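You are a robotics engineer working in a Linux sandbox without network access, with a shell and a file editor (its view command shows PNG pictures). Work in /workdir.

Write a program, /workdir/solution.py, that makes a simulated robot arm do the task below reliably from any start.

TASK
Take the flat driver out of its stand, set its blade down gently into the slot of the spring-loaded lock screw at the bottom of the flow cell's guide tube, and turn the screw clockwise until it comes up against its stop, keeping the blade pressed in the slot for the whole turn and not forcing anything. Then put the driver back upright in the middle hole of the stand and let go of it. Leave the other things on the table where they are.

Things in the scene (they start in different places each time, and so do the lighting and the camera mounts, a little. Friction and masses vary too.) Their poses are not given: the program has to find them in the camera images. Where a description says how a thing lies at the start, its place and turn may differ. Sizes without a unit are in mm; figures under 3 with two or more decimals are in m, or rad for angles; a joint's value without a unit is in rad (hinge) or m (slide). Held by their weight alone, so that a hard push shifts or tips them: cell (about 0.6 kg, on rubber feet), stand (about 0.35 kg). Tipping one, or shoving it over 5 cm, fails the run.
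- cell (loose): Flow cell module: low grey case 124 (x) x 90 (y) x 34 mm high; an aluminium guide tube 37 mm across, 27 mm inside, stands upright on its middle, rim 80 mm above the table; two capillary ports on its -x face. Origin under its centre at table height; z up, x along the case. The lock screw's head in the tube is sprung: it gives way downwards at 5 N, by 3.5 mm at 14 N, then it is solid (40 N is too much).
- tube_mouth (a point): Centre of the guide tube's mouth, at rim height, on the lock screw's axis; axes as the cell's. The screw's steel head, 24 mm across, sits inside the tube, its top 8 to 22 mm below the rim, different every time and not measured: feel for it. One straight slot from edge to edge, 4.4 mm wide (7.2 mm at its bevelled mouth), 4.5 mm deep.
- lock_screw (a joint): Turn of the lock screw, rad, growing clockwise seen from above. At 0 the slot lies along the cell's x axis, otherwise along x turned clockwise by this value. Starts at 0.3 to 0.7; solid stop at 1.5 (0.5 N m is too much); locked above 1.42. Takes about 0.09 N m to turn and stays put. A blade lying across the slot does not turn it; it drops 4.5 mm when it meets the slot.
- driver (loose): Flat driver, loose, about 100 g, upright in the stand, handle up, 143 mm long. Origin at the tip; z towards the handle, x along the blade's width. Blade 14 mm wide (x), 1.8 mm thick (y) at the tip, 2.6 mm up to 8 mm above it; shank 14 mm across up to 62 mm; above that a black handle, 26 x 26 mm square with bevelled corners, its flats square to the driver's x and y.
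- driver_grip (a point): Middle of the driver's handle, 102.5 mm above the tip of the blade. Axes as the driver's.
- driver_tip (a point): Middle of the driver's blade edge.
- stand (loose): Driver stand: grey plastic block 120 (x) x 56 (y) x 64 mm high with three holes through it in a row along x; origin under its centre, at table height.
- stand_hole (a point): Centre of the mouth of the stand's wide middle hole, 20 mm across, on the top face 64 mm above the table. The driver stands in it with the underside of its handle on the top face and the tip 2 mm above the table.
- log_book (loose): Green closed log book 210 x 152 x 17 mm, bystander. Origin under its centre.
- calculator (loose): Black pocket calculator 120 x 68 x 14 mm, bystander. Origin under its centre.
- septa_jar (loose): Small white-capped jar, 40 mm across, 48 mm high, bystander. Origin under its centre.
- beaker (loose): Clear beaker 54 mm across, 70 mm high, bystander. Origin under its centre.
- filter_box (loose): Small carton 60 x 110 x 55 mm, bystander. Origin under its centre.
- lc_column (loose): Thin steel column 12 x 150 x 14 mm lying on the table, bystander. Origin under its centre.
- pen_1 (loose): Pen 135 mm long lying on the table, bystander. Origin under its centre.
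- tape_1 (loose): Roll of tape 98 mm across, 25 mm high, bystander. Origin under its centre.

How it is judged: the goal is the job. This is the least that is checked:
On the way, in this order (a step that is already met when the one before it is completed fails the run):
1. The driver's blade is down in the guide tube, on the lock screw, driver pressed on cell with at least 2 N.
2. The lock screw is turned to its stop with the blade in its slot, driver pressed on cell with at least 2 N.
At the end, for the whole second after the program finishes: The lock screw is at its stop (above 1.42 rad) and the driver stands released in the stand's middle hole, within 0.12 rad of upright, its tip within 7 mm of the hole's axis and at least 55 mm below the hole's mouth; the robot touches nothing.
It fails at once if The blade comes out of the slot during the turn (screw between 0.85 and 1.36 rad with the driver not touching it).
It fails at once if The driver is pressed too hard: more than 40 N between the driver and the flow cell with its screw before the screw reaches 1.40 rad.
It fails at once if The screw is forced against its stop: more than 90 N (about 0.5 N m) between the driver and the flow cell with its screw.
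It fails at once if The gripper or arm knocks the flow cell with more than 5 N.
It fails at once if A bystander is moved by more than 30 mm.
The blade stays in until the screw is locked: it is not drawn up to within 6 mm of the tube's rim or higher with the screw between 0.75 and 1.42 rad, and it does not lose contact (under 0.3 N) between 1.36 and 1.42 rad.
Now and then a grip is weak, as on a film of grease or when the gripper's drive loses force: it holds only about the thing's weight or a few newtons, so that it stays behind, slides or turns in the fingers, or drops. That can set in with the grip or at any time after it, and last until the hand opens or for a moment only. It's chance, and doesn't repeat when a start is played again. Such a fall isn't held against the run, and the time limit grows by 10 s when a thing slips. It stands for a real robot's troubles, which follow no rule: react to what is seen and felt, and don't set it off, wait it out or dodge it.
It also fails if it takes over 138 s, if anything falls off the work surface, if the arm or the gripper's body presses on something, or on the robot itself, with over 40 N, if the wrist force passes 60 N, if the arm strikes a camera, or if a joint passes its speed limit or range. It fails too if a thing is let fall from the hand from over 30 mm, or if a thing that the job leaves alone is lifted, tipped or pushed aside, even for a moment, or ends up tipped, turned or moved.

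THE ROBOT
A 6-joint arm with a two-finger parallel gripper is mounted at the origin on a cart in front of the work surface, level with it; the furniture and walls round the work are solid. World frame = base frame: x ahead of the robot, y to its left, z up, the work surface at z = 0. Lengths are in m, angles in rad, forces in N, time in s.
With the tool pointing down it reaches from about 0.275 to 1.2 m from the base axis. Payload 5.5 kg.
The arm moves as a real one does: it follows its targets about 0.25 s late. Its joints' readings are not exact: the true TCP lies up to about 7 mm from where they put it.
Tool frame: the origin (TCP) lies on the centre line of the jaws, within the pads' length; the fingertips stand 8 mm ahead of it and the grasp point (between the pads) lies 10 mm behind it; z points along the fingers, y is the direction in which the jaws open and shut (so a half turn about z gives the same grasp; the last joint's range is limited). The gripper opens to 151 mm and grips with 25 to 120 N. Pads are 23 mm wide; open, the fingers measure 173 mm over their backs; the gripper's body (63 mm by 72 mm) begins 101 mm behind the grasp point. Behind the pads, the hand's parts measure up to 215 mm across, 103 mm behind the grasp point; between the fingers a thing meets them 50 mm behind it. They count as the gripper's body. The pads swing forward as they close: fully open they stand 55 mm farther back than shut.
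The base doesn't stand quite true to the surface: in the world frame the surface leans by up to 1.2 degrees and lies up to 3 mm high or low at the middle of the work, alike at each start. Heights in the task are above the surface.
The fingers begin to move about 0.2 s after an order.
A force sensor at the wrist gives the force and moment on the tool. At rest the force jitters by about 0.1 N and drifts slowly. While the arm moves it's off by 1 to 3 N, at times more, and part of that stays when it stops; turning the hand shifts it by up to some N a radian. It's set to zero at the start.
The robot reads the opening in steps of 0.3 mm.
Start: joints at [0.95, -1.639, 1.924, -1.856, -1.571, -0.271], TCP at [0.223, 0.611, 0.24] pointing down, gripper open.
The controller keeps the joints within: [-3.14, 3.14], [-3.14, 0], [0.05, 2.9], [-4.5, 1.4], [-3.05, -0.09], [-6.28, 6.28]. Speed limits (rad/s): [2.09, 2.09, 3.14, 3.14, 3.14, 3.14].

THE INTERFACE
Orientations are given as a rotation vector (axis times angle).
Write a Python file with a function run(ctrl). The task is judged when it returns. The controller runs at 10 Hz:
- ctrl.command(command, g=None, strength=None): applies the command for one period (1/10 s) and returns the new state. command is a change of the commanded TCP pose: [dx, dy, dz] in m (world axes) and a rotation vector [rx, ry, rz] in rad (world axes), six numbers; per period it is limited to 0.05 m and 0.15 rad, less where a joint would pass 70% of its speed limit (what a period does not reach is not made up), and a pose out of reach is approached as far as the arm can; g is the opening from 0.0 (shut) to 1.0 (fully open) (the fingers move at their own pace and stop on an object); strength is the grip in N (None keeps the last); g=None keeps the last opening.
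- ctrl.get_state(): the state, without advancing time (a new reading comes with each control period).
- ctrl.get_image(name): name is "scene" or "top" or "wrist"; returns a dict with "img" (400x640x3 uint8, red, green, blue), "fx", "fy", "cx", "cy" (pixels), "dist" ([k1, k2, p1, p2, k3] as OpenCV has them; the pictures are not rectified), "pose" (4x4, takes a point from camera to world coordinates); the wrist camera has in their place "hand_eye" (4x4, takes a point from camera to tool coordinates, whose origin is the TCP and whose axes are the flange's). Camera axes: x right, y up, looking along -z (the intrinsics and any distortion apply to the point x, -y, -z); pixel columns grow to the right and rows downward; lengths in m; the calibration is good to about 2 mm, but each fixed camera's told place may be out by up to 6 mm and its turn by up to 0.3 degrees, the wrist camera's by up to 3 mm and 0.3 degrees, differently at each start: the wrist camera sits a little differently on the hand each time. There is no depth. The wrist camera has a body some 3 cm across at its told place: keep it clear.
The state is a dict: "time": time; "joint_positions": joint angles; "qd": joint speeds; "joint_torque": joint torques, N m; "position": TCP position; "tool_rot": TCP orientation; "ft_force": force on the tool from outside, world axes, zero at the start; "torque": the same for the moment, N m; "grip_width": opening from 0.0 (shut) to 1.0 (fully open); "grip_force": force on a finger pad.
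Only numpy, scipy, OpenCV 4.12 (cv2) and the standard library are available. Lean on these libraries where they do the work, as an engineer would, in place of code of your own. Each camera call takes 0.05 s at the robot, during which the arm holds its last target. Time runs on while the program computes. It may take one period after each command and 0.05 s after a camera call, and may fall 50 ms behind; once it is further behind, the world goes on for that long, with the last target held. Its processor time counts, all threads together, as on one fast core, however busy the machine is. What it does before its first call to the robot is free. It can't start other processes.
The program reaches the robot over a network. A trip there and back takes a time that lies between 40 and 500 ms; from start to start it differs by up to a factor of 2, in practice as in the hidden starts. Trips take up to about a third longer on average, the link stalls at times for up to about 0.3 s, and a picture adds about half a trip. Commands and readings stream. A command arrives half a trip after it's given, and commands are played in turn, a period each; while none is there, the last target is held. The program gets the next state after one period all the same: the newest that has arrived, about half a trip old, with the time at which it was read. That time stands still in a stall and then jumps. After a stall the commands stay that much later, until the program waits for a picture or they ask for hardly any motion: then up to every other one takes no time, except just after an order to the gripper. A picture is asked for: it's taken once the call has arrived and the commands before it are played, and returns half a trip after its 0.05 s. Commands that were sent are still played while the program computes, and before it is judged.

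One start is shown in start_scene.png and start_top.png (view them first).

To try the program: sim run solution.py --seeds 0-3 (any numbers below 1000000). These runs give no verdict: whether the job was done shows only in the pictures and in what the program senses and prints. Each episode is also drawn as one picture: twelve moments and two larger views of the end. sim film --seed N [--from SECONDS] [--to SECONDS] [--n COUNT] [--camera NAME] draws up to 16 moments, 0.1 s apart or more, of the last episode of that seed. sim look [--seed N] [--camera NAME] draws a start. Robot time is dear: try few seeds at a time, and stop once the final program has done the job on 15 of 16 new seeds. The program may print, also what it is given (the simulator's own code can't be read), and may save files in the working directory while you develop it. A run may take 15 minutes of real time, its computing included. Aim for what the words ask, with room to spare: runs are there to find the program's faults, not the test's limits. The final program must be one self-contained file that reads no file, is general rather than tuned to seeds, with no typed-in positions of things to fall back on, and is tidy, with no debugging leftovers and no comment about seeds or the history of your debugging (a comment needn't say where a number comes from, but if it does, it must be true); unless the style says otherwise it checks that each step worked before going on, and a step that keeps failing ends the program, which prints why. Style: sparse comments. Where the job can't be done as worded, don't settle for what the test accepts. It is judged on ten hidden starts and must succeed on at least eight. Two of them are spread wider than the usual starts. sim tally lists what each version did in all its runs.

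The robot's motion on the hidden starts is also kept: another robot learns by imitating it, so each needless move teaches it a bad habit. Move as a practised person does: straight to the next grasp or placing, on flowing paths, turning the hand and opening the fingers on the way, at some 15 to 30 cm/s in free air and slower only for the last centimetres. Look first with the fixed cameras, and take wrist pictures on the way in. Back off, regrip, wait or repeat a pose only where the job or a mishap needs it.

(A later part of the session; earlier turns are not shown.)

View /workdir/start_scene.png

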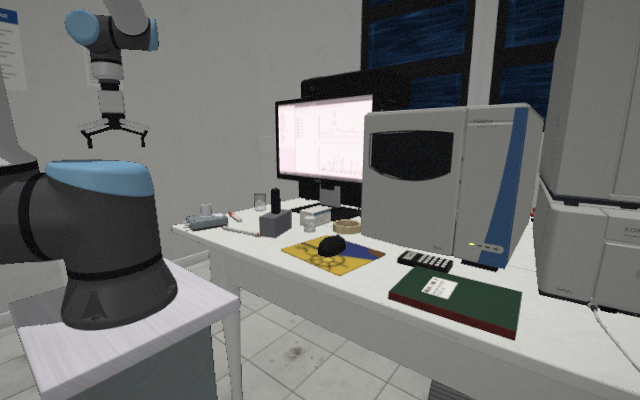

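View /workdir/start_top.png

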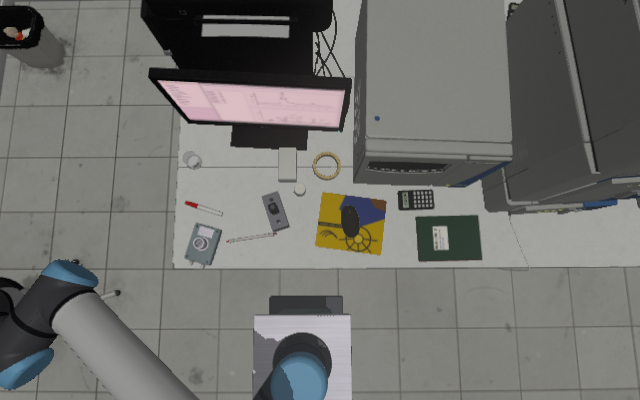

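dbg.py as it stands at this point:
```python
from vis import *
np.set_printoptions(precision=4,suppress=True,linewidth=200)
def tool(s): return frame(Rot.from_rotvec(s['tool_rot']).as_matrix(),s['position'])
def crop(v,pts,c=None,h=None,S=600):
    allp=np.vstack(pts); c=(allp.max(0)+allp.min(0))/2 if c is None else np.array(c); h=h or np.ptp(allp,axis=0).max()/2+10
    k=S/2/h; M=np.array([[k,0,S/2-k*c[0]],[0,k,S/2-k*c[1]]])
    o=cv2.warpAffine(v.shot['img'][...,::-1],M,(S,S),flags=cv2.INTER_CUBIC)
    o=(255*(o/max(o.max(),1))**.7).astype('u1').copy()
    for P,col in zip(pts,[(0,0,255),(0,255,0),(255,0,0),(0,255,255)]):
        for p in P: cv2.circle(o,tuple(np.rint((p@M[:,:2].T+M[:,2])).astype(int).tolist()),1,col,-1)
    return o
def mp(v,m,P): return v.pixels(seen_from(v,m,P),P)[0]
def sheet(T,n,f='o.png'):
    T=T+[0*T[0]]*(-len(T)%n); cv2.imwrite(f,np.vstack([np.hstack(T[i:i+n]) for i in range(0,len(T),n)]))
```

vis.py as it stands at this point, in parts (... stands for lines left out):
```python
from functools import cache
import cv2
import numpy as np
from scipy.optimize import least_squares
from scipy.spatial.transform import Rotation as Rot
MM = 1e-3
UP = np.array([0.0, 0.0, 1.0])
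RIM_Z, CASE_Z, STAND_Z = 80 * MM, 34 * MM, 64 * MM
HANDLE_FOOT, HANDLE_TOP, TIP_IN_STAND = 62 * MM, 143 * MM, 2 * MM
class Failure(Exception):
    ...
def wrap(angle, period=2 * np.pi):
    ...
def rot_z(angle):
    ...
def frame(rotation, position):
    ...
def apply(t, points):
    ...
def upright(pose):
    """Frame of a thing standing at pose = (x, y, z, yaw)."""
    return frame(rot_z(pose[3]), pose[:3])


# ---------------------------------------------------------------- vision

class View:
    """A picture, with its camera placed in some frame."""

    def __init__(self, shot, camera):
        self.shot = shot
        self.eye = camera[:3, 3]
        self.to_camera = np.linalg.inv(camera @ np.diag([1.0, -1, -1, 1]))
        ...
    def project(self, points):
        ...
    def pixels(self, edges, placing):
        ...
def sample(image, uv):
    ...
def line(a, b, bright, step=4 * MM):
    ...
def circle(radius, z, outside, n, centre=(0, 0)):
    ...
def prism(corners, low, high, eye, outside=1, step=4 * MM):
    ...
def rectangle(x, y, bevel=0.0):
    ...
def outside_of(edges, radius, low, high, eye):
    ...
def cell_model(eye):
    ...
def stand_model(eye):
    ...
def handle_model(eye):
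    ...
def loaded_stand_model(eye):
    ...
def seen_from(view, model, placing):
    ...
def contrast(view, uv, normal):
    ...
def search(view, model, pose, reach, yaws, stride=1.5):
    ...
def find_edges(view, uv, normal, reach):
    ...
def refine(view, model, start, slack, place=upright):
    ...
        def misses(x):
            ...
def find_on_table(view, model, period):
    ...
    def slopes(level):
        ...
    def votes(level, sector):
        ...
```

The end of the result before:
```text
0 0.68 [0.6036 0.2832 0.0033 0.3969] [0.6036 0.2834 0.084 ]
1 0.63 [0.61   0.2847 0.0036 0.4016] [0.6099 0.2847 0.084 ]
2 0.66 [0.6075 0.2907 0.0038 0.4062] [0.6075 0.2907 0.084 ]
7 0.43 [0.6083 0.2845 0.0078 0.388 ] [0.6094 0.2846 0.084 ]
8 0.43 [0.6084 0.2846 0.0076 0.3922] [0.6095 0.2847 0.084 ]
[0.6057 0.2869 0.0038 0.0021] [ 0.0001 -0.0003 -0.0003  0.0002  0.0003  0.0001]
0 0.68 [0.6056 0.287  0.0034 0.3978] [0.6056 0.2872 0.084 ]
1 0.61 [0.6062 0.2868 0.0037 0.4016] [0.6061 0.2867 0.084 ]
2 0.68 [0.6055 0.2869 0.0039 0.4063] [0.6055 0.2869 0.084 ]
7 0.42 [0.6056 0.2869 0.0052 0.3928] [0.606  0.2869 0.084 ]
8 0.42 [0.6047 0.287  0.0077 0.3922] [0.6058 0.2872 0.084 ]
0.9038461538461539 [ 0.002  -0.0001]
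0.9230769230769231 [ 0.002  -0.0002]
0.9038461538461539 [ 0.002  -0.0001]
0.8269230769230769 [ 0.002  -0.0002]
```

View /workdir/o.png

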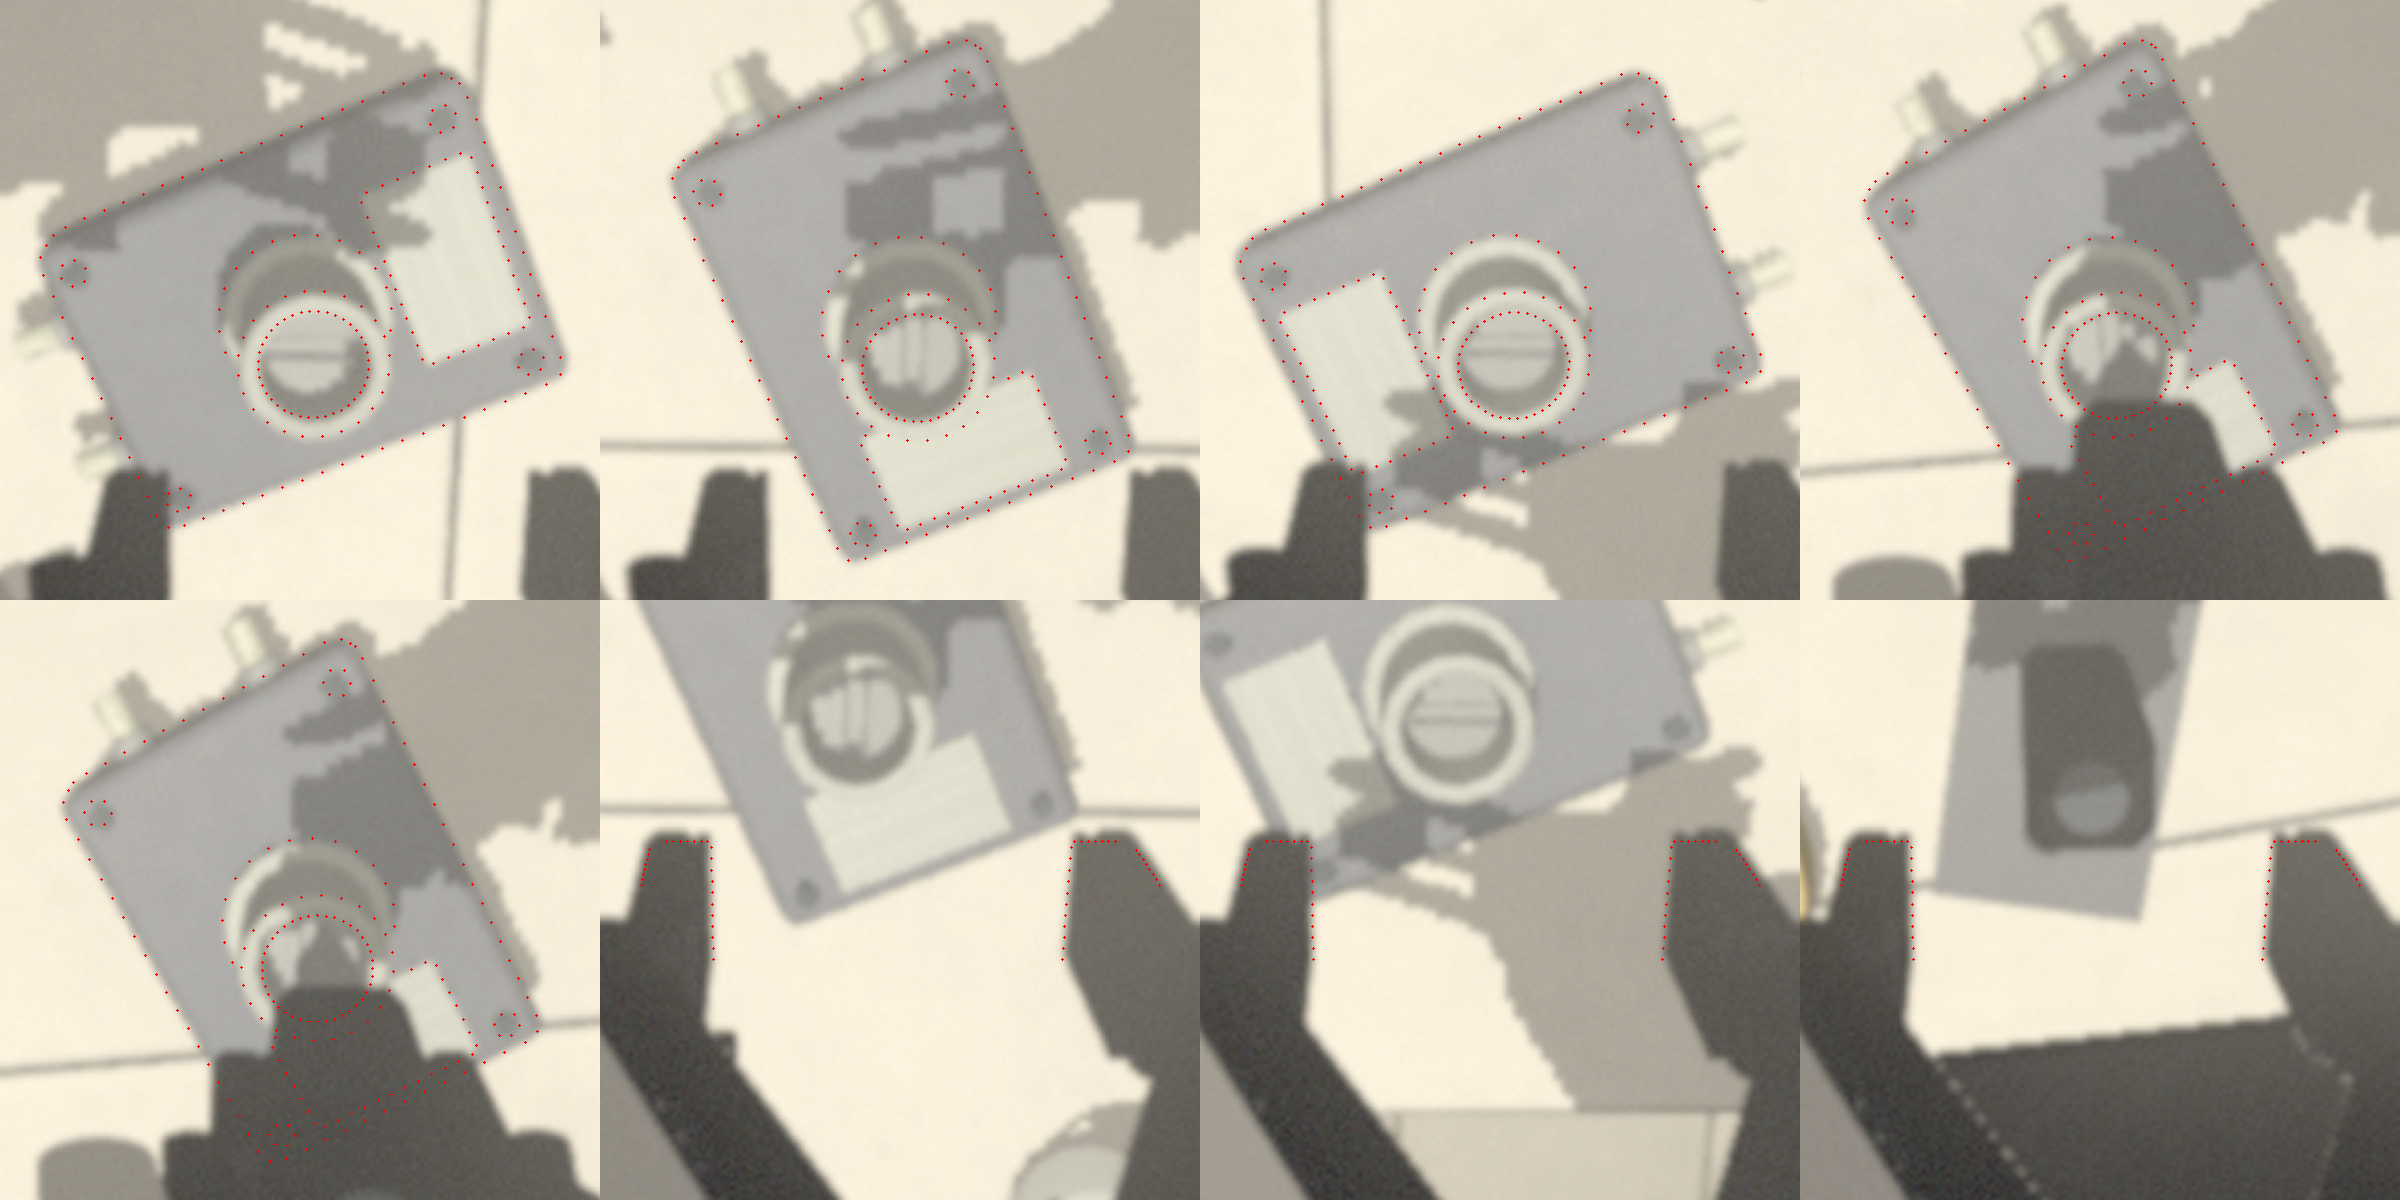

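```bash
cd /workdir; cat > solution.py <<'E'
"""Lock the flow cell's screw with the flat driver and put the driver back in its stand.

A pose is (x, y, z, yaw, pitch, roll). The hand frame is the tool frame with z pointing up the hand.
"""
from functools import cache

import cv2
import numpy as np
from scipy.ndimage import convolve1d
from scipy.optimize import least_squares
from scipy.spatial.transform import Rotation as Rot

MM = 1e-3
PERIOD = 0.1
UP = np.array([0.0, 0.0, 1.0])
FLIP = np.diag([1.0, -1.0, -1.0, 1.0])

# Origins: the cell at its tube's mouth, the stand at its middle hole's mouth, the driver at mid-handle.
RIM_HEIGHT, STAND_HEIGHT = 80 * MM, 64 * MM
TIP, HANDLE_FOOT, HANDLE_SHOULDER, HANDLE_CAP = -102.5 * MM, -40.5 * MM, 32 * MM, 40.5 * MM
SCREW_START, SCREW_LOCKED, SCREW_STOP = 0.5, 1.42, 1.5
BACKLASH = 0.175

STROKE = 151 * MM
OPEN, LOOSE, STRENGTH = 0.4, 0.24, 70.0
GRASP = -6 * MM         # TCP relative to mid-handle
HOVER = 30 * MM         # blade above a mouth, for the picture
TRAVEL, TURN_RATE = 0.25, 1.1
PRESS, STOP_TORQUE = 9.0, 0.19
TRIES = 4


class Failure(Exception):
    pass


def wrap(angle, period=2 * np.pi):
    return (angle + period / 2) % period - period / 2


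def pose_of(x=0.0, y=0.0, z=0.0, yaw=0.0, pitch=0.0, roll=0.0):
    return np.array([x, y, z, yaw, pitch, roll])


def matrix(pose):
    t = np.eye(4)
    t[:3, :3], t[:3, 3] = Rot.from_euler("ZYX", pose[3:]).as_matrix(), pose[:3]
    return t


def to_pose(t, near_yaw=0.0):
    yaw, pitch, roll = Rot.from_matrix(t[:3, :3]).as_euler("ZYX")
    return pose_of(*t[:3, 3], near_yaw + wrap(yaw - near_yaw), pitch, roll)


def apply(t, points):
    return points @ t[:3, :3].T + t[:3, 3]


# ---------------------------------------------------------------- models
# A model maps the camera's place, in the thing's frame, to the edge elements in sight.
# An element is a point, a second point along the edge and a third on its brighter side.

def line(a, b, bright, step):
    a, b = np.asarray(a, float), np.asarray(b, float)
    n = max(int(np.linalg.norm(b - a) / step), 1)
    p = a + (b - a) * ((np.arange(n) + 0.5) / n)[:, None]
    return np.stack([p, p + (b - a) * 1e-2, p + np.asarray(bright) * MM], 1)


def circle(radius, z, outside, n, centre=(0, 0)):
    a = np.arange(n) * 2 * np.pi / n
    radial = np.stack([np.cos(a), np.sin(a), 0 * a], 1)
    p = radius * radial + [*centre, z]
    return np.stack([p, p + np.cross(UP, radial) * MM, p + outside * radial * MM], 1)


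def rectangle(half_x, half_y, bevel=0.0):
    """Corners, anticlockwise, from sizes in mm."""
    x, y = half_x, half_y
    half = [[x, bevel - y], [x, y - bevel], [x - bevel, y], [bevel - x, y]] if bevel else [[x, -y], [x, y]]
    return np.vstack([half, np.negative(half)]) * MM


def prism(corners, low, high, eye, step, outside=1):
    """Outline of an upright convex prism."""
    following = np.roll(corners, -1, 0)
    normals = (following - corners)[:, ::-1] * [1, -1]
    normals = outside * normals / np.linalg.norm(normals, axis=1, keepdims=True)
    facing = outside * np.sum(normals * (eye[:2] - corners), 1) > 0
    parts = []
    for i, (a, b) in enumerate(zip(corners, following)):
        z = low if facing[i] else high
        parts.append(line([*a, z], [*b, z], [*normals[i], 0], step))
        if facing[i] != facing[i - 1] and high > low:
            parts.append(line([*a, low], [*a, high], [*normals[i - 1 if facing[i] else i], 0], 2 * step))
    return np.concatenate(parts)


def past_post(parts, radius, low, high, eye):
    """The edges that an upright post on the thing's axis leaves in sight."""
    edges = np.concatenate(parts)
    p = edges[:, 0]
    z = np.linspace(low, high, 10)[:, None]
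    crossing = p[:, :2] + (eye - p)[:, :2] * ((z - p[:, 2]) / (eye[2] - p[:, 2]))[..., None]
    return edges[(np.linalg.norm(crossing, axis=2) > radius).all(0)]


def cell_model(eye):
    lid = -46 * MM
    case = prism(rectangle(61.7, 44.7, 3), 4 * MM - RIM_HEIGHT, lid - 2 * MM, eye, 6 * MM)
    label = prism(rectangle(15.6, 25.8) + [41.5 * MM, 0], lid, lid, eye, 4 * MM, outside=-1)
    flange = circle(23.7 * MM, lid + 2 * MM, -1, 24)
    bolts = [circle(3.6 * MM, lid, 1, 6, corner) for corner in rectangle(53.5, 36)]
    return np.concatenate([past_post([case, label, flange, *bolts], 20 * MM, lid, 0, eye),
                           circle(13.5 * MM, 0, 1, 40), circle(18.5 * MM, 0, -1, 24)])


def stand_model(eye):
    block = prism(rectangle(60, 28), -STAND_HEIGHT, 0, eye, 5 * MM)
    holes = [circle(5.8 * MM, 0, 1, 16, (x, 0)) for x in (-38 * MM, 38 * MM)]
    return past_post([block, *holes], 17 * MM, 0, HANDLE_CAP - HANDLE_FOOT, eye)


def loaded_stand_model(eye):
    handle = prism(rectangle(13, 13), 0, HANDLE_SHOULDER - HANDLE_FOOT, eye, 3 * MM)
    return np.concatenate([stand_model(eye), handle])


def empty_stand_model(eye):
    return np.concatenate([stand_model(eye), circle(10 * MM, 0, 1, 32)])


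def handle_model(eye):
    outline = prism(rectangle(13, 13, 4), HANDLE_FOOT, HANDLE_SHOULDER, eye, 2 * MM)
    return np.concatenate([outline, circle(7.6 * MM, HANDLE_CAP, -1, 32)])


def held_handle_model(eye):
    """The pads hide the middle of the handle."""
    edges = handle_model(eye)
    return edges[(edges[:, 0, 2] < HANDLE_FOOT + 20 * MM) | (edges[:, 0, 2] > HANDLE_SHOULDER + MM)]


def pads_model(_eye):
    """The fingertips at the opening OPEN, in the hand frame."""
    x, z, parts = 12.5 * MM, -4 * MM, []
    for side in (1, -1):
        inner, outer = side * OPEN * STROKE / 2, side * (OPEN * STROKE / 2 + 10 * MM)
        parts += [line([x, inner, z], [x, outer - side * 2 * MM, z], [1, 0, 0], 0.7 * MM),
                  line([x, inner, z], [-x, inner, z], [0, -side, 0], 2 * MM),
                  line([x, outer, z + 5 * MM], [x, outer, z + 20 * MM], [0, side, 0], 3 * MM)]
    return np.concatenate(parts)


# ---------------------------------------------------------------- vision

def sample(image, uv):
    return cv2.remap(image, uv.astype(np.float32), None, cv2.INTER_LINEAR, borderMode=cv2.BORDER_REPLICATE)


class View:
    """A picture, with its camera placed in some frame."""

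    def __init__(self, shot, camera):
        self.eye = camera[:3, 3]
        self.to_camera = np.linalg.inv(camera @ FLIP)
        self.k = np.array([[shot["fx"], 0, shot["cx"]], [0, shot["fy"], shot["cy"]], [0, 0, 1]])
        self.dist = np.asarray(shot["dist"], float)
        self.grey = cv2.GaussianBlur(cv2.cvtColor(shot["img"].astype(np.float32), cv2.COLOR_RGB2GRAY), (0, 0), 0.6)
        self.log = np.log(self.grey + 8)

    def project(self, points):
        p = apply(self.to_camera, points.reshape(-1, 3))
        uv = cv2.projectPoints(p, np.zeros(3), np.zeros(3), self.k, self.dist)[0]
        return uv.reshape(*points.shape[:-1], 2)

    def edges(self, model, pose):
        return model(apply(np.linalg.inv(matrix(pose)), self.eye))

    def pixels(self, edges, pose):
        """Pixels of the edges and their unit normals, towards the brighter side."""
        a, b, c = self.project(apply(matrix(pose), edges.transpose(1, 0, 2)))
        normal = (b - a)[:, ::-1] * [1, -1]
        normal *= np.sign(np.sum(normal * (c - a), 1))[:, None]
        return a, normal / (np.linalg.norm(normal, axis=1, keepdims=True) + 1e-12)

    def search(self, model, poses, reach, stride=1.5):
        """Best (score, pose) among the poses, each shifted in x and y by up to reach in steps of stride pixels."""
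        results = []
        for pose in poses:
            edges = self.edges(model, pose)
            uv, normal = self.pixels(edges, pose)
            middle = apply(matrix(pose), edges[:, 0].mean(0))
            a, b, c = self.project(middle + np.array([[0, 0, 0], [MM, 0, 0], [0, MM, 0]]))
            scale = np.stack([b - a, c - a]) / MM
            step = stride / np.linalg.norm(scale[0])
            ticks = np.arange(-round(reach / step), round(reach / step) + 1) * step
            shifts = np.stack(np.meshgrid(ticks, ticks), -1).reshape(-1, 2)
            uv = uv + (shifts @ scale)[:, None]
            rise = sample(self.log, uv + normal) - sample(self.log, uv - normal)
            # Squashed, so that a hard shadow counts little more than a faint edge.
            scores = (rise / (np.abs(rise) + 0.08)).mean(1)
            results.append((scores.max(), pose + pose_of(*shifts[scores.argmax()])))
        return max(results, key=lambda result: result[0])

    def steps(self, uv, normal, reach):
        """The strongest dark-to-bright step along each normal: its pixel and a weight."""
        t = np.arange(-reach - 0.5, reach + 0.51, 0.5)
        profile = sample(self.grey, uv[:, None] + t[:, None] * normal[:, None])
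        slope = profile[:, 2:] - profile[:, :-2]
        rows, peak = np.arange(len(uv)), slope.argmax(1)
        i = np.clip(peak, 1, slope.shape[1] - 2)
        before, at, after = slope[rows, i - 1], slope[rows, i], slope[rows, i + 1]
        offset = t[i + 1] + np.clip(0.25 * (after - before) / np.maximum(2 * at - before - after, 1e-6), -0.5, 0.5)
        return uv + offset[:, None] * normal, np.clip((at - 0.7) / 3, 0, 1) * (peak == i)

    def refine(self, model, start, slack):
        """Fit the pose to the picture, tied to start by slack: (share of the edges found, pose)."""
        free = np.diag(slack)[slack > 0]
        x = np.zeros(len(free))
        edges = self.edges(model, start)

        def misses(x):
            return np.sum((self.project(apply(matrix(start + x @ free), edges[:, 0])) - found) * normal, 1)

        for reach in (3, 2, 1.5):
            uv, normal = self.pixels(edges, start + x @ free)
            found, weight = self.steps(uv, normal, reach)
            x = least_squares(lambda x: np.r_[weight * misses(x), 0.3 * x], x,
                              loss="cauchy", f_scale=0.2 * reach, max_nfev=6).x
        return np.mean((weight > 0.3) & (np.abs(misses(x)) < 0.8)), start + x @ free


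def turned(pose, angles):
    return [pose + pose_of(yaw=angle) for angle in angles]


def find_on_table(view, model, height, period):
    """Best (score, pose) of a model in front of the robot, from edge votes in plan views at its edges' heights."""
    step, layer, margin = 4 * MM, 16 * MM, 20
    xs, ys = np.arange(0.2, 0.85, step), np.arange(-0.45, 0.7, step)
    knots = np.stack(np.meshgrid(xs[::4], ys[::4], indexing="ij"), -1)
    between = np.stack(np.meshgrid(np.arange(len(ys)), np.arange(len(xs))), -1) / 4

    @cache
    def slopes(level):
        uv = view.project(np.dstack([knots, np.full(knots.shape[:2], height + level * layer)]))
        along_x, along_y = np.gradient(sample(view.log, sample(uv.astype(np.float32), between)))
        size = np.hypot(along_x, along_y) + 0.04
        return along_x / size, along_y / size

    @cache
    def votes(level, sector):
        along_x, along_y = slopes(level)
        return cv2.addWeighted(along_x, np.cos(sector * np.pi / 8), along_y, np.sin(sector * np.pi / 8), 0)

    rows, cols = len(xs) - 2 * margin, len(ys) - 2 * margin
    yaws = np.arange(0, period - 0.01, np.pi / 18)
    tally = np.zeros((len(yaws), rows, cols), np.float32)
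    for total, yaw in zip(tally, yaws):
        edges = apply(matrix(pose_of(yaw=yaw)), view.edges(model, pose_of(xs.mean(), ys.mean(), height, yaw))[::2])
        cells = np.rint(edges[:, 0] / [step, step, layer]).astype(int) + [margin, margin, 0]
        bright = edges[:, 2] - edges[:, 0]
        sectors = np.rint(np.arctan2(bright[:, 1], bright[:, 0]) * 8 / np.pi).astype(int) % 16
        for (i, j, level), sector in zip(cells.tolist(), sectors.tolist()):
            total += votes(level, sector)[i:i + rows, j:j + cols]

    peaks, results = tally.max(0), []
    for _ in range(4):
        i, j = np.unravel_index(peaks.argmax(), peaks.shape)
        pose = pose_of(xs[i + margin], ys[j + margin], height, yaws[tally[:, i, j].argmax()])
        angles = np.add.outer(np.arange(0, period - 0.01, np.pi), [-0.08, 0, 0.08]).ravel()
        results.append(view.search(model, turned(pose, angles), 6 * MM, 0.6))
        peaks[max(i - 8, 0):i + 9, max(j - 8, 0):j + 9] = -np.inf
    return max(results, key=lambda result: result[0])


def slot_angle(view, cell):
    """Turn of the screw, from the dark lines that its slot's flanks draw across the head."""
    depth = 15 * MM
    eye = apply(np.linalg.inv(matrix(cell)), view.eye)
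    window = -eye[:2] * depth / eye[2]
    along, across = np.meshgrid(np.arange(-8, 8.1, 0.5) * MM, np.arange(-8, 8.1, 0.25) * MM)
    angles, scores = np.arange(0.2, 0.81, 0.02), []
    for angle in angles:
        points = apply(matrix(pose_of(*window / 2, -depth, -angle)), np.dstack([along, across, 0 * along]))
        patch = sample(view.log, view.project(apply(matrix(cell), points)))
        valley = np.minimum(patch[:-12], patch[12:]) - patch[6:-6]
        scores.append(np.sum(np.maximum(np.clip(valley, -0.1, 0.15).mean(1), 0) ** 2))
    return float(np.clip(angles[np.argmax(scores)], 0.3, 0.7))


# ---------------------------------------------------------------- robot

class Arm:
    """Streams hand poses to the controller and keeps the latest readings."""

    def __init__(self, ctrl):
        self.ctrl = ctrl
        self.state = ctrl.get_state()
        self.target = to_pose(self.measured())
        self.wrenches = [np.zeros(6)]
        self.bias = np.zeros(6)
        self.opening = OPEN

    def measured(self):
        tool = np.eye(4)
        tool[:3, :3], tool[:3, 3] = Rot.from_rotvec(self.state["tool_rot"]).as_matrix(), self.state["position"]
        return tool @ FLIP

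    def width(self):
        return self.state["grip_width"] * STROKE

    def wrench(self, samples=1):
        return np.mean(self.wrenches[-samples:], 0) - self.bias

    def tare(self):
        self.bias = np.mean(self.wrenches[-2:], 0)

    def read(self, state):
        self.state = state
        self.wrenches.append(np.r_[state["ft_force"], state["torque"]])

    def step(self, pose=None):
        pose = self.target if pose is None else pose
        turn = Rot.from_euler("ZYX", pose[3:]) * Rot.from_euler("ZYX", self.target[3:]).inv()
        self.read(self.ctrl.command(np.r_[pose[:3] - self.target[:3], turn.as_rotvec()], self.opening, STRENGTH))
        self.target = pose.copy()

    def hold(self, periods):
        for _ in range(periods):
            self.step()

    def move(self, *legs, stop=None):
        """Flow through legs of (pose, speed) with rounded corners. False if stop() cut the move short."""
        poses, times = [self.target], [0.0]
        for pose, speed in legs:
            change = pose - poses[-1]
            times.append(times[-1] + max(np.linalg.norm(change[:3]) / speed, np.linalg.norm(change[3:]) / TURN_RATE))
            poses.append(pose)
        clock = np.arange(-1, np.ceil(times[-1] / PERIOD) + 3) * PERIOD
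        path = np.stack([np.interp(clock, times, column) for column in np.transpose(poses)], 1)
        for pose in convolve1d(path, np.array([1, 2, 3, 2, 1]) / 9, axis=0, mode="nearest"):
            self.step(pose)
            if stop and stop():
                return False
        return True

    def set_fingers(self, opening):
        """Order an opening and wait until the fingers have reached it or grip something."""
        self.opening = opening
        for _ in range(25):
            self.step()
            gripping = opening == 0 and self.state["grip_force"] > 0.5 * STRENGTH
            if gripping or abs(self.state["grip_width"] - opening) < 0.03:
                return

    def picture(self, name):
        shot = self.ctrl.get_image(name)
        self.read(self.ctrl.get_state())
        return shot


# ---------------------------------------------------------------- job

class Job:
    def __init__(self, ctrl):
        self.arm = Arm(ctrl)
        self.camera_shift = pose_of()
        self.held = pose_of(z=-GRASP)       # the driver in the hand frame
        self.cell = self.stand = self.screw = None

    def look(self, settle=4):
        """A wrist picture, as views in the world and in the hand frame. Open pads show how the camera sits."""
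        self.arm.hold(settle)
        shot = self.arm.picture("wrist")
        told = FLIP @ shot["hand_eye"]
        if abs(self.arm.state["grip_width"] - OPEN) < 0.004:
            view = View(shot, told)
            _, pads = view.search(pads_model, [pose_of()], 6 * MM, 1.0)
            found, pads = view.refine(pads_model, pads, pose_of(3 * MM, 3 * MM))
            print("pads", found, pads)
            if found > 0.6:
                self.camera_shift = -pads
        camera = matrix(self.camera_shift) @ told
        return View(shot, self.arm.measured() @ camera), View(shot, camera)

    def locate(self, view, model, guess, reach, angles=(0.0,)):
        score, pose = view.search(model, turned(guess, angles), reach)
        found, pose = view.refine(model, pose, pose_of(5 * MM, 5 * MM, 3 * MM, 0.05, 0.005, 0.005))
        print(model.__name__, score, found, pose)
        if found < 0.25:
            raise Failure("the wrist camera does not show the cell or the stand where it should be")
        return pose

    def survey(self):
        shot = self.arm.picture("top")
        view = View(shot, shot["pose"])
        cell_score, self.cell = find_on_table(view, cell_model, RIM_HEIGHT, 2 * np.pi)
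        stand_score, self.stand = find_on_table(view, loaded_stand_model, STAND_HEIGHT, np.pi)
        print("top", cell_score, self.cell, stand_score, self.stand)

    def inspect_screw(self):
        """On the way to the stand, look down the tube at a slant across the slot."""
        yaw = np.clip(np.pi / 2 + wrap(self.cell[3] - SCREW_START, np.pi), 1.25, 1.9)
        spot = self.cell[:2] - 0.02 * np.array([np.cos(yaw), np.sin(yaw)])
        self.arm.move((pose_of(*spot, 0.18, yaw), TRAVEL))
        view, _ = self.look(settle=2)
        self.cell = self.locate(view, cell_model, self.cell, 24 * MM, np.add.outer([0, np.pi], [-0.07, 0, 0.07]).ravel())
        self.screw = slot_angle(view, self.cell)
        print("screw", self.screw)

    def grasp(self):
        yaw = np.pi + wrap(self.stand[3], np.pi)
        self.arm.move((pose_of(*self.stand[:2], self.stand[2] + 0.12, yaw), TRAVEL))
        view, _ = self.look()
        self.stand = self.locate(view, stand_model, self.stand, 24 * MM, [-0.07, 0, 0.07])
        seated = pose_of(*self.stand[:2], self.stand[2] - HANDLE_FOOT, yaw)
        score, handle = view.search(handle_model, turned(seated, np.arange(-7, 8) * 0.1), 5 * MM, 1.0)
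        found, handle = view.refine(handle_model, handle, pose_of(3 * MM, 3 * MM, 0, 0.1))
        print("handle", score, found, handle, handle - seated)
        grip = handle + pose_of(z=GRASP)
        self.arm.move((grip + pose_of(z=45 * MM), 0.15), (grip + pose_of(z=15 * MM), 0.15), (grip, 0.08))
        self.arm.hold(1)
        self.arm.set_fingers(0.0)
        self.held = pose_of(z=-GRASP)

    def hand_for(self, tip):
        """The hand pose that puts the driver's tip frame at this pose."""
        return to_pose(matrix(tip) @ matrix(pose_of(z=-TIP)) @ np.linalg.inv(matrix(self.held)), tip[3])

    def tip_of(self, hand):
        return to_pose(hand @ matrix(self.held) @ matrix(pose_of(z=TIP)), self.arm.target[3])

    def holding(self):
        return self.arm.width() > 15 * MM

    def carry(self, mouth, yaw):
        """Lift the driver straight out of its hole and bring it over a mouth."""
        over = self.hand_for(pose_of(*mouth[:2], mouth[2] + HOVER, yaw))
        top = self.arm.target.copy()
        top[2] = self.hand_for(pose_of(z=max(self.cell[2] + HOVER, self.stand[2] + 60 * MM)))[2]
        return self.arm.move((top, 0.15), (over, TRAVEL), stop=lambda: not self.holding())

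    def see_held(self, view):
        found, held = view.refine(held_handle_model, self.held, pose_of(2 * MM, 1 * MM, 3 * MM, 0, 0.015))
        print("held", found, held)
        self.held = held

    def screw_in(self):
        arm = self.arm
        base = np.pi + wrap(self.cell[3], np.pi)
        self.carry(self.cell, base - self.screw)
        view, hand_view = self.look()
        self.see_held(hand_view)
        self.cell = self.locate(view, cell_model, self.cell, 10 * MM)
        base = np.pi + wrap(self.cell[3], np.pi)
        arm.tare()
        tip = pose_of(*self.cell[:3], base - self.screw)
        arm.move((self.hand_for(tip + pose_of(z=10 * MM)), 0.08), (self.hand_for(tip - pose_of(z=4 * MM)), 0.04))
        tip[2] -= 4 * MM
        while arm.wrench(2)[2] < 3 and tip[2] > self.cell[2] - 34 * MM:
            tip[2] -= 0.5 * MM
            arm.step(self.hand_for(tip))
        for i in range(300):
            w = arm.wrench(2)
            now = self.tip_of(arm.measured())
            seat = now[2] + np.clip((w[2] - 5) / 2570, 0, 3.5 * MM)
            tip[2] += 0.3 * (seat - 2.3 * MM - tip[2])
            tip[:2] += 0.004 * MM * w[:2]
            angle = base - tip[3] - BACKLASH
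            if i > 10:
                tip[3] -= 0.025 if angle < 1.3 else 0.004
            arm.step(self.hand_for(tip))
            print("T %.2f" % arm.state["time"], ((now - self.cell)[:3] * 1e3).round(2), ((tip - self.cell)[:3] * 1e3).round(2), "%.3f %.3f" % (angle, base - now[3] - BACKLASH), arm.wrench().round(3), "%.1f" % (arm.width() * 1e3))
            if arm.wrench()[5] > STOP_TORQUE or angle > 1.7:
                break
        for i in range(8):
            arm.step()
            print("H", arm.wrench().round(3), base - self.tip_of(arm.measured())[3] - BACKLASH)
        tip[3] += 0.1
        arm.move((self.hand_for(tip), 0.1))
        view, hand_view = self.look()
        self.see_held(hand_view)
        self.cell = self.locate(view, cell_model, self.cell, 3 * MM)

    def put_back(self):
        arm = self.arm
        yaw = arm.target[3]
        self.carry(self.stand, yaw)
        view, hand_view = self.look()
        self.see_held(hand_view)
        self.stand = self.locate(view, empty_stand_model, self.stand, 6 * MM)
        arm.tare()
        tip = pose_of(*self.stand[:3], yaw)
        depth = HANDLE_FOOT - TIP
        arm.move((self.hand_for(tip + pose_of(z=10 * MM)), 0.08), (self.hand_for(tip - pose_of(z=6 * MM)), 0.04),
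                 (self.hand_for(tip - pose_of(z=depth - 15 * MM)), 0.1), (self.hand_for(tip - pose_of(z=depth - 5 * MM)), 0.03))
        tip[2] -= depth - 5 * MM
        while arm.wrench(2)[2] < 2.5 and tip[2] > self.stand[2] - depth - 8 * MM:
            tip[2] -= 0.4 * MM
            arm.step(self.hand_for(tip))
        print("seat", self.tip_of(arm.measured())[2] - self.stand[2] + depth, arm.wrench())
        arm.set_fingers(OPEN)
        arm.move((arm.target + pose_of(z=0.085), 0.2))
        self.look()


def run(ctrl):
    np.set_printoptions(precision=4, suppress=True, linewidth=200)
    job = Job(ctrl)
    try:
        job.survey()
        job.inspect_screw()
        job.grasp()
        job.screw_in()
        job.put_back()
    except Failure as failure:
        print("Stopped:", failure)
E
cat > rec.txt <<'E'


_run = run
def run(ctrl):
    import pickle, hashlib, traceback, builtins
    class R:
        L=[]; I=[]
        def get_state(s): return ctrl.get_state()
        def command(s,c,g=None,strength=None):
            st=ctrl.command(c,g,strength); s.L.append((st,np.array(c),g)); return st
        def get_image(s,n):
            im=ctrl.get_image(n); s.I.append((n,im,ctrl.get_state())); return im
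    r=R()
    try: _run(r)
    except Exception: traceback.print_exc(); print(traceback.format_exc())
    key='%08x'%(int(abs(r.I[0][1]['pose'][0,3])*1e9))
    import time
    f='/workdir/d/r_%s_%d.pkl'%(key,time.time()%100000); print('saved',f)
    pickle.dump((r.L,r.I),open(f,'wb'))
E
cat > go.sh <<'E'
cat solution.py rec.txt > dev.py; sim run dev.py --seeds $1 2>&1 | tee -a all.log
E
cat > t5.py <<'E'
import pickle,solution as S,numpy as np
np.set_printoptions(precision=4,suppress=True,linewidth=200)
L,I=pickle.load(open('d/q3.pkl','rb'))
class C:
    i=0
    def get_state(s): return I[s.i][1]
    def get_image(s,n): return I[s.i][0]
c=C();j=S.Job(c);cell=S.pose_of(.606,.286,.08,.4)
for c.i in (0,1,2):
    v,h=j.look(0);p=j.locate(v,S.cell_model,cell,.02);print(S.slot_angle(v,p))
c.i=3;v,h=j.look(0);st=j.locate(v,S.stand_model,S.pose_of(.587,.043,.064,-.33),.02)
print(v.refine(S.handle_model,S.pose_of(*st[:2],st[2]+.0405,-.2),S.pose_of(.003,.003,0,.1)))
for c.i in (5,6,7,8,9):
    v,h=j.look(0);j.held=S.pose_of(z=.008);j.see_held(h)
    if c.i in(7,8): j.locate(v,S.cell_model,cell,.02)
    if c.i in(6,9): j.locate(v,S.empty_stand_model,st,.02)
E
python3 t5.py
```

```text
pads 0.6964285714285714 [-0.004   0.0024  0.      0.      0.      0.    ]
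cell_model 0.5771648 0.7887323943661971 [0.6066 0.286  0.0827 0.3977 0.0028 0.0222]
0.41999999999999993
pads 0.6607142857142857 [-0.0041  0.0024  0.      0.      0.      0.    ]
cell_model 0.48552114 0.6519607843137255 [ 0.6055  0.2866  0.0847  0.4011 -0.0056  0.011 ]
0.3
pads 0.6785714285714286 [-0.0039  0.0024  0.      0.      0.      0.    ]
cell_model 0.60735595 0.7417840375586855 [0.6055 0.2858 0.0845 0.4063 0.0001 0.0176]
0.41999999999999993
pads 0.6071428571428571 [-0.0041  0.0013  0.      0.      0.      0.    ]
stand_model 0.7045179 0.9239130434782609 [ 0.5823  0.0478  0.0667 -0.3322  0.0041  0.0188]
(np.float64(0.6875), array([ 0.5834,  0.0475,  0.1072, -0.1809,  0.    ,  0.    ]))
held 0.375 [ 0.0032 -0.0003  0.0076  0.     -0.0416  0.    ]
held 0.453125 [ 0.0038 -0.0003  0.0095  0.     -0.0367  0.    ]
empty_stand_model 0.49006826 0.6587301587301587 [ 0.5817  0.047   0.0681 -0.3318 -0.0012  0.0224]
held 0.390625 [ 0.0036 -0.0003  0.0075  0.     -0.0261  0.    ]
cell_model 0.3173276 0.44878048780487806 [ 0.6048  0.2856  0.0865  0.3932 -0.0062  0.0122]
held 0.390625 [ 0.0039 -0.0003  0.0078  0.     -0.022   0.    ]
cell_model 0.35001564 0.44878048780487806 [ 0.6042  0.2856  0.0882  0.4019 -0.0103  0.0163]
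held 0.421875 [ 0.004  -0.0002  0.0108  0.     -0.0436  0.    ]
empty_stand_model 0.49684748 0.6825396825396826 [ 0.5818  0.0469  0.068  -0.3317  0.0022  0.0217]
```

```bash
cd /workdir; cat > dbg.py <<'E'
import cv2,pickle,glob,numpy as np,solution as S
from solution import *
np.set_printoptions(precision=4,suppress=True,linewidth=200)
def crop(v,pts,c=None,h=None,N=600):
    allp=np.vstack(pts); c=(allp.max(0)+allp.min(0))/2 if c is None else np.array(c); h=h or np.ptp(allp,axis=0).max()/2+10
    k=N/2/h; M=np.array([[k,0,N/2-k*c[0]],[0,k,N/2-k*c[1]]])
    o=cv2.warpAffine(v.log,M,(N,N),flags=cv2.INTER_CUBIC)
    o=cv2.cvtColor(cv2.normalize(o,None,0,255,cv2.NORM_MINMAX).astype('u1'),cv2.COLOR_GRAY2BGR)
    for P,col in zip(pts,[(0,0,255),(0,255,0),(255,0,0),(0,255,255)]):
        for p in P: cv2.circle(o,tuple(np.rint((p@M[:,:2].T+M[:,2])).astype(int).tolist()),1,col,-1)
    return o
def mp(v,m,P): return v.pixels(v.edges(m,P),P)[0]
def sheet(T,n,f='o.png'):
    T=T+[0*T[0]]*(-len(T)%n); cv2.imwrite(f,np.vstack([np.hstack(T[i:i+n]) for i in range(0,len(T),n)]))
class C:
    i=0
    def __init__(s,I): s.I=I
    def get_state(s): return s.I[s.i][-1]
    def get_image(s,n): return s.I[s.i][-2]
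E
cat > t6.py <<'E'
from dbg import *
L,I=pickle.load(open('d/q3.pkl','rb'));c=C(I);j=Job(c);T=[]
c.i=1;v,h=j.look(0);T.append(crop(h,[mp(h,pads_model,pose_of())],N=900))
c.i=4;v,h=j.look(0);q,p=h.refine(handle_model,h.search(handle_model,[pose_of(z=.007,pitch=0,roll=-.02)],.008)[1],pose_of(.003,.003,.001,.05,.01,.01));print(q,p);T.append(crop(h,[mp(h,handle_model,p)],N=900))
for c.i in (6,8):
    v,h=j.look(0);j.held=pose_of(z=.008);j.see_held(h);T.append(crop(h,[mp(h,held_handle_model,j.held)],N=900))
sheet(T,2)
E
python3 t6.py
```

View /workdir/o.png

```text
pads 0.6607142857142857 [-0.0041  0.0024  0.      0.      0.      0.    ]
pads 0.6428571428571429 [-0.0041  0.0025  0.      0.      0.      0.    ]
0.8125 [ 0.005  -0.0046  0.0087  0.0298  0.0126 -0.0188]
held 0.15625 [-0.0001 -0.001   0.0083  0.     -0.008   0.    ]
held 0.21875 [-0.003  -0.0018 -0.0066  0.      0.0011  0.    ]
```

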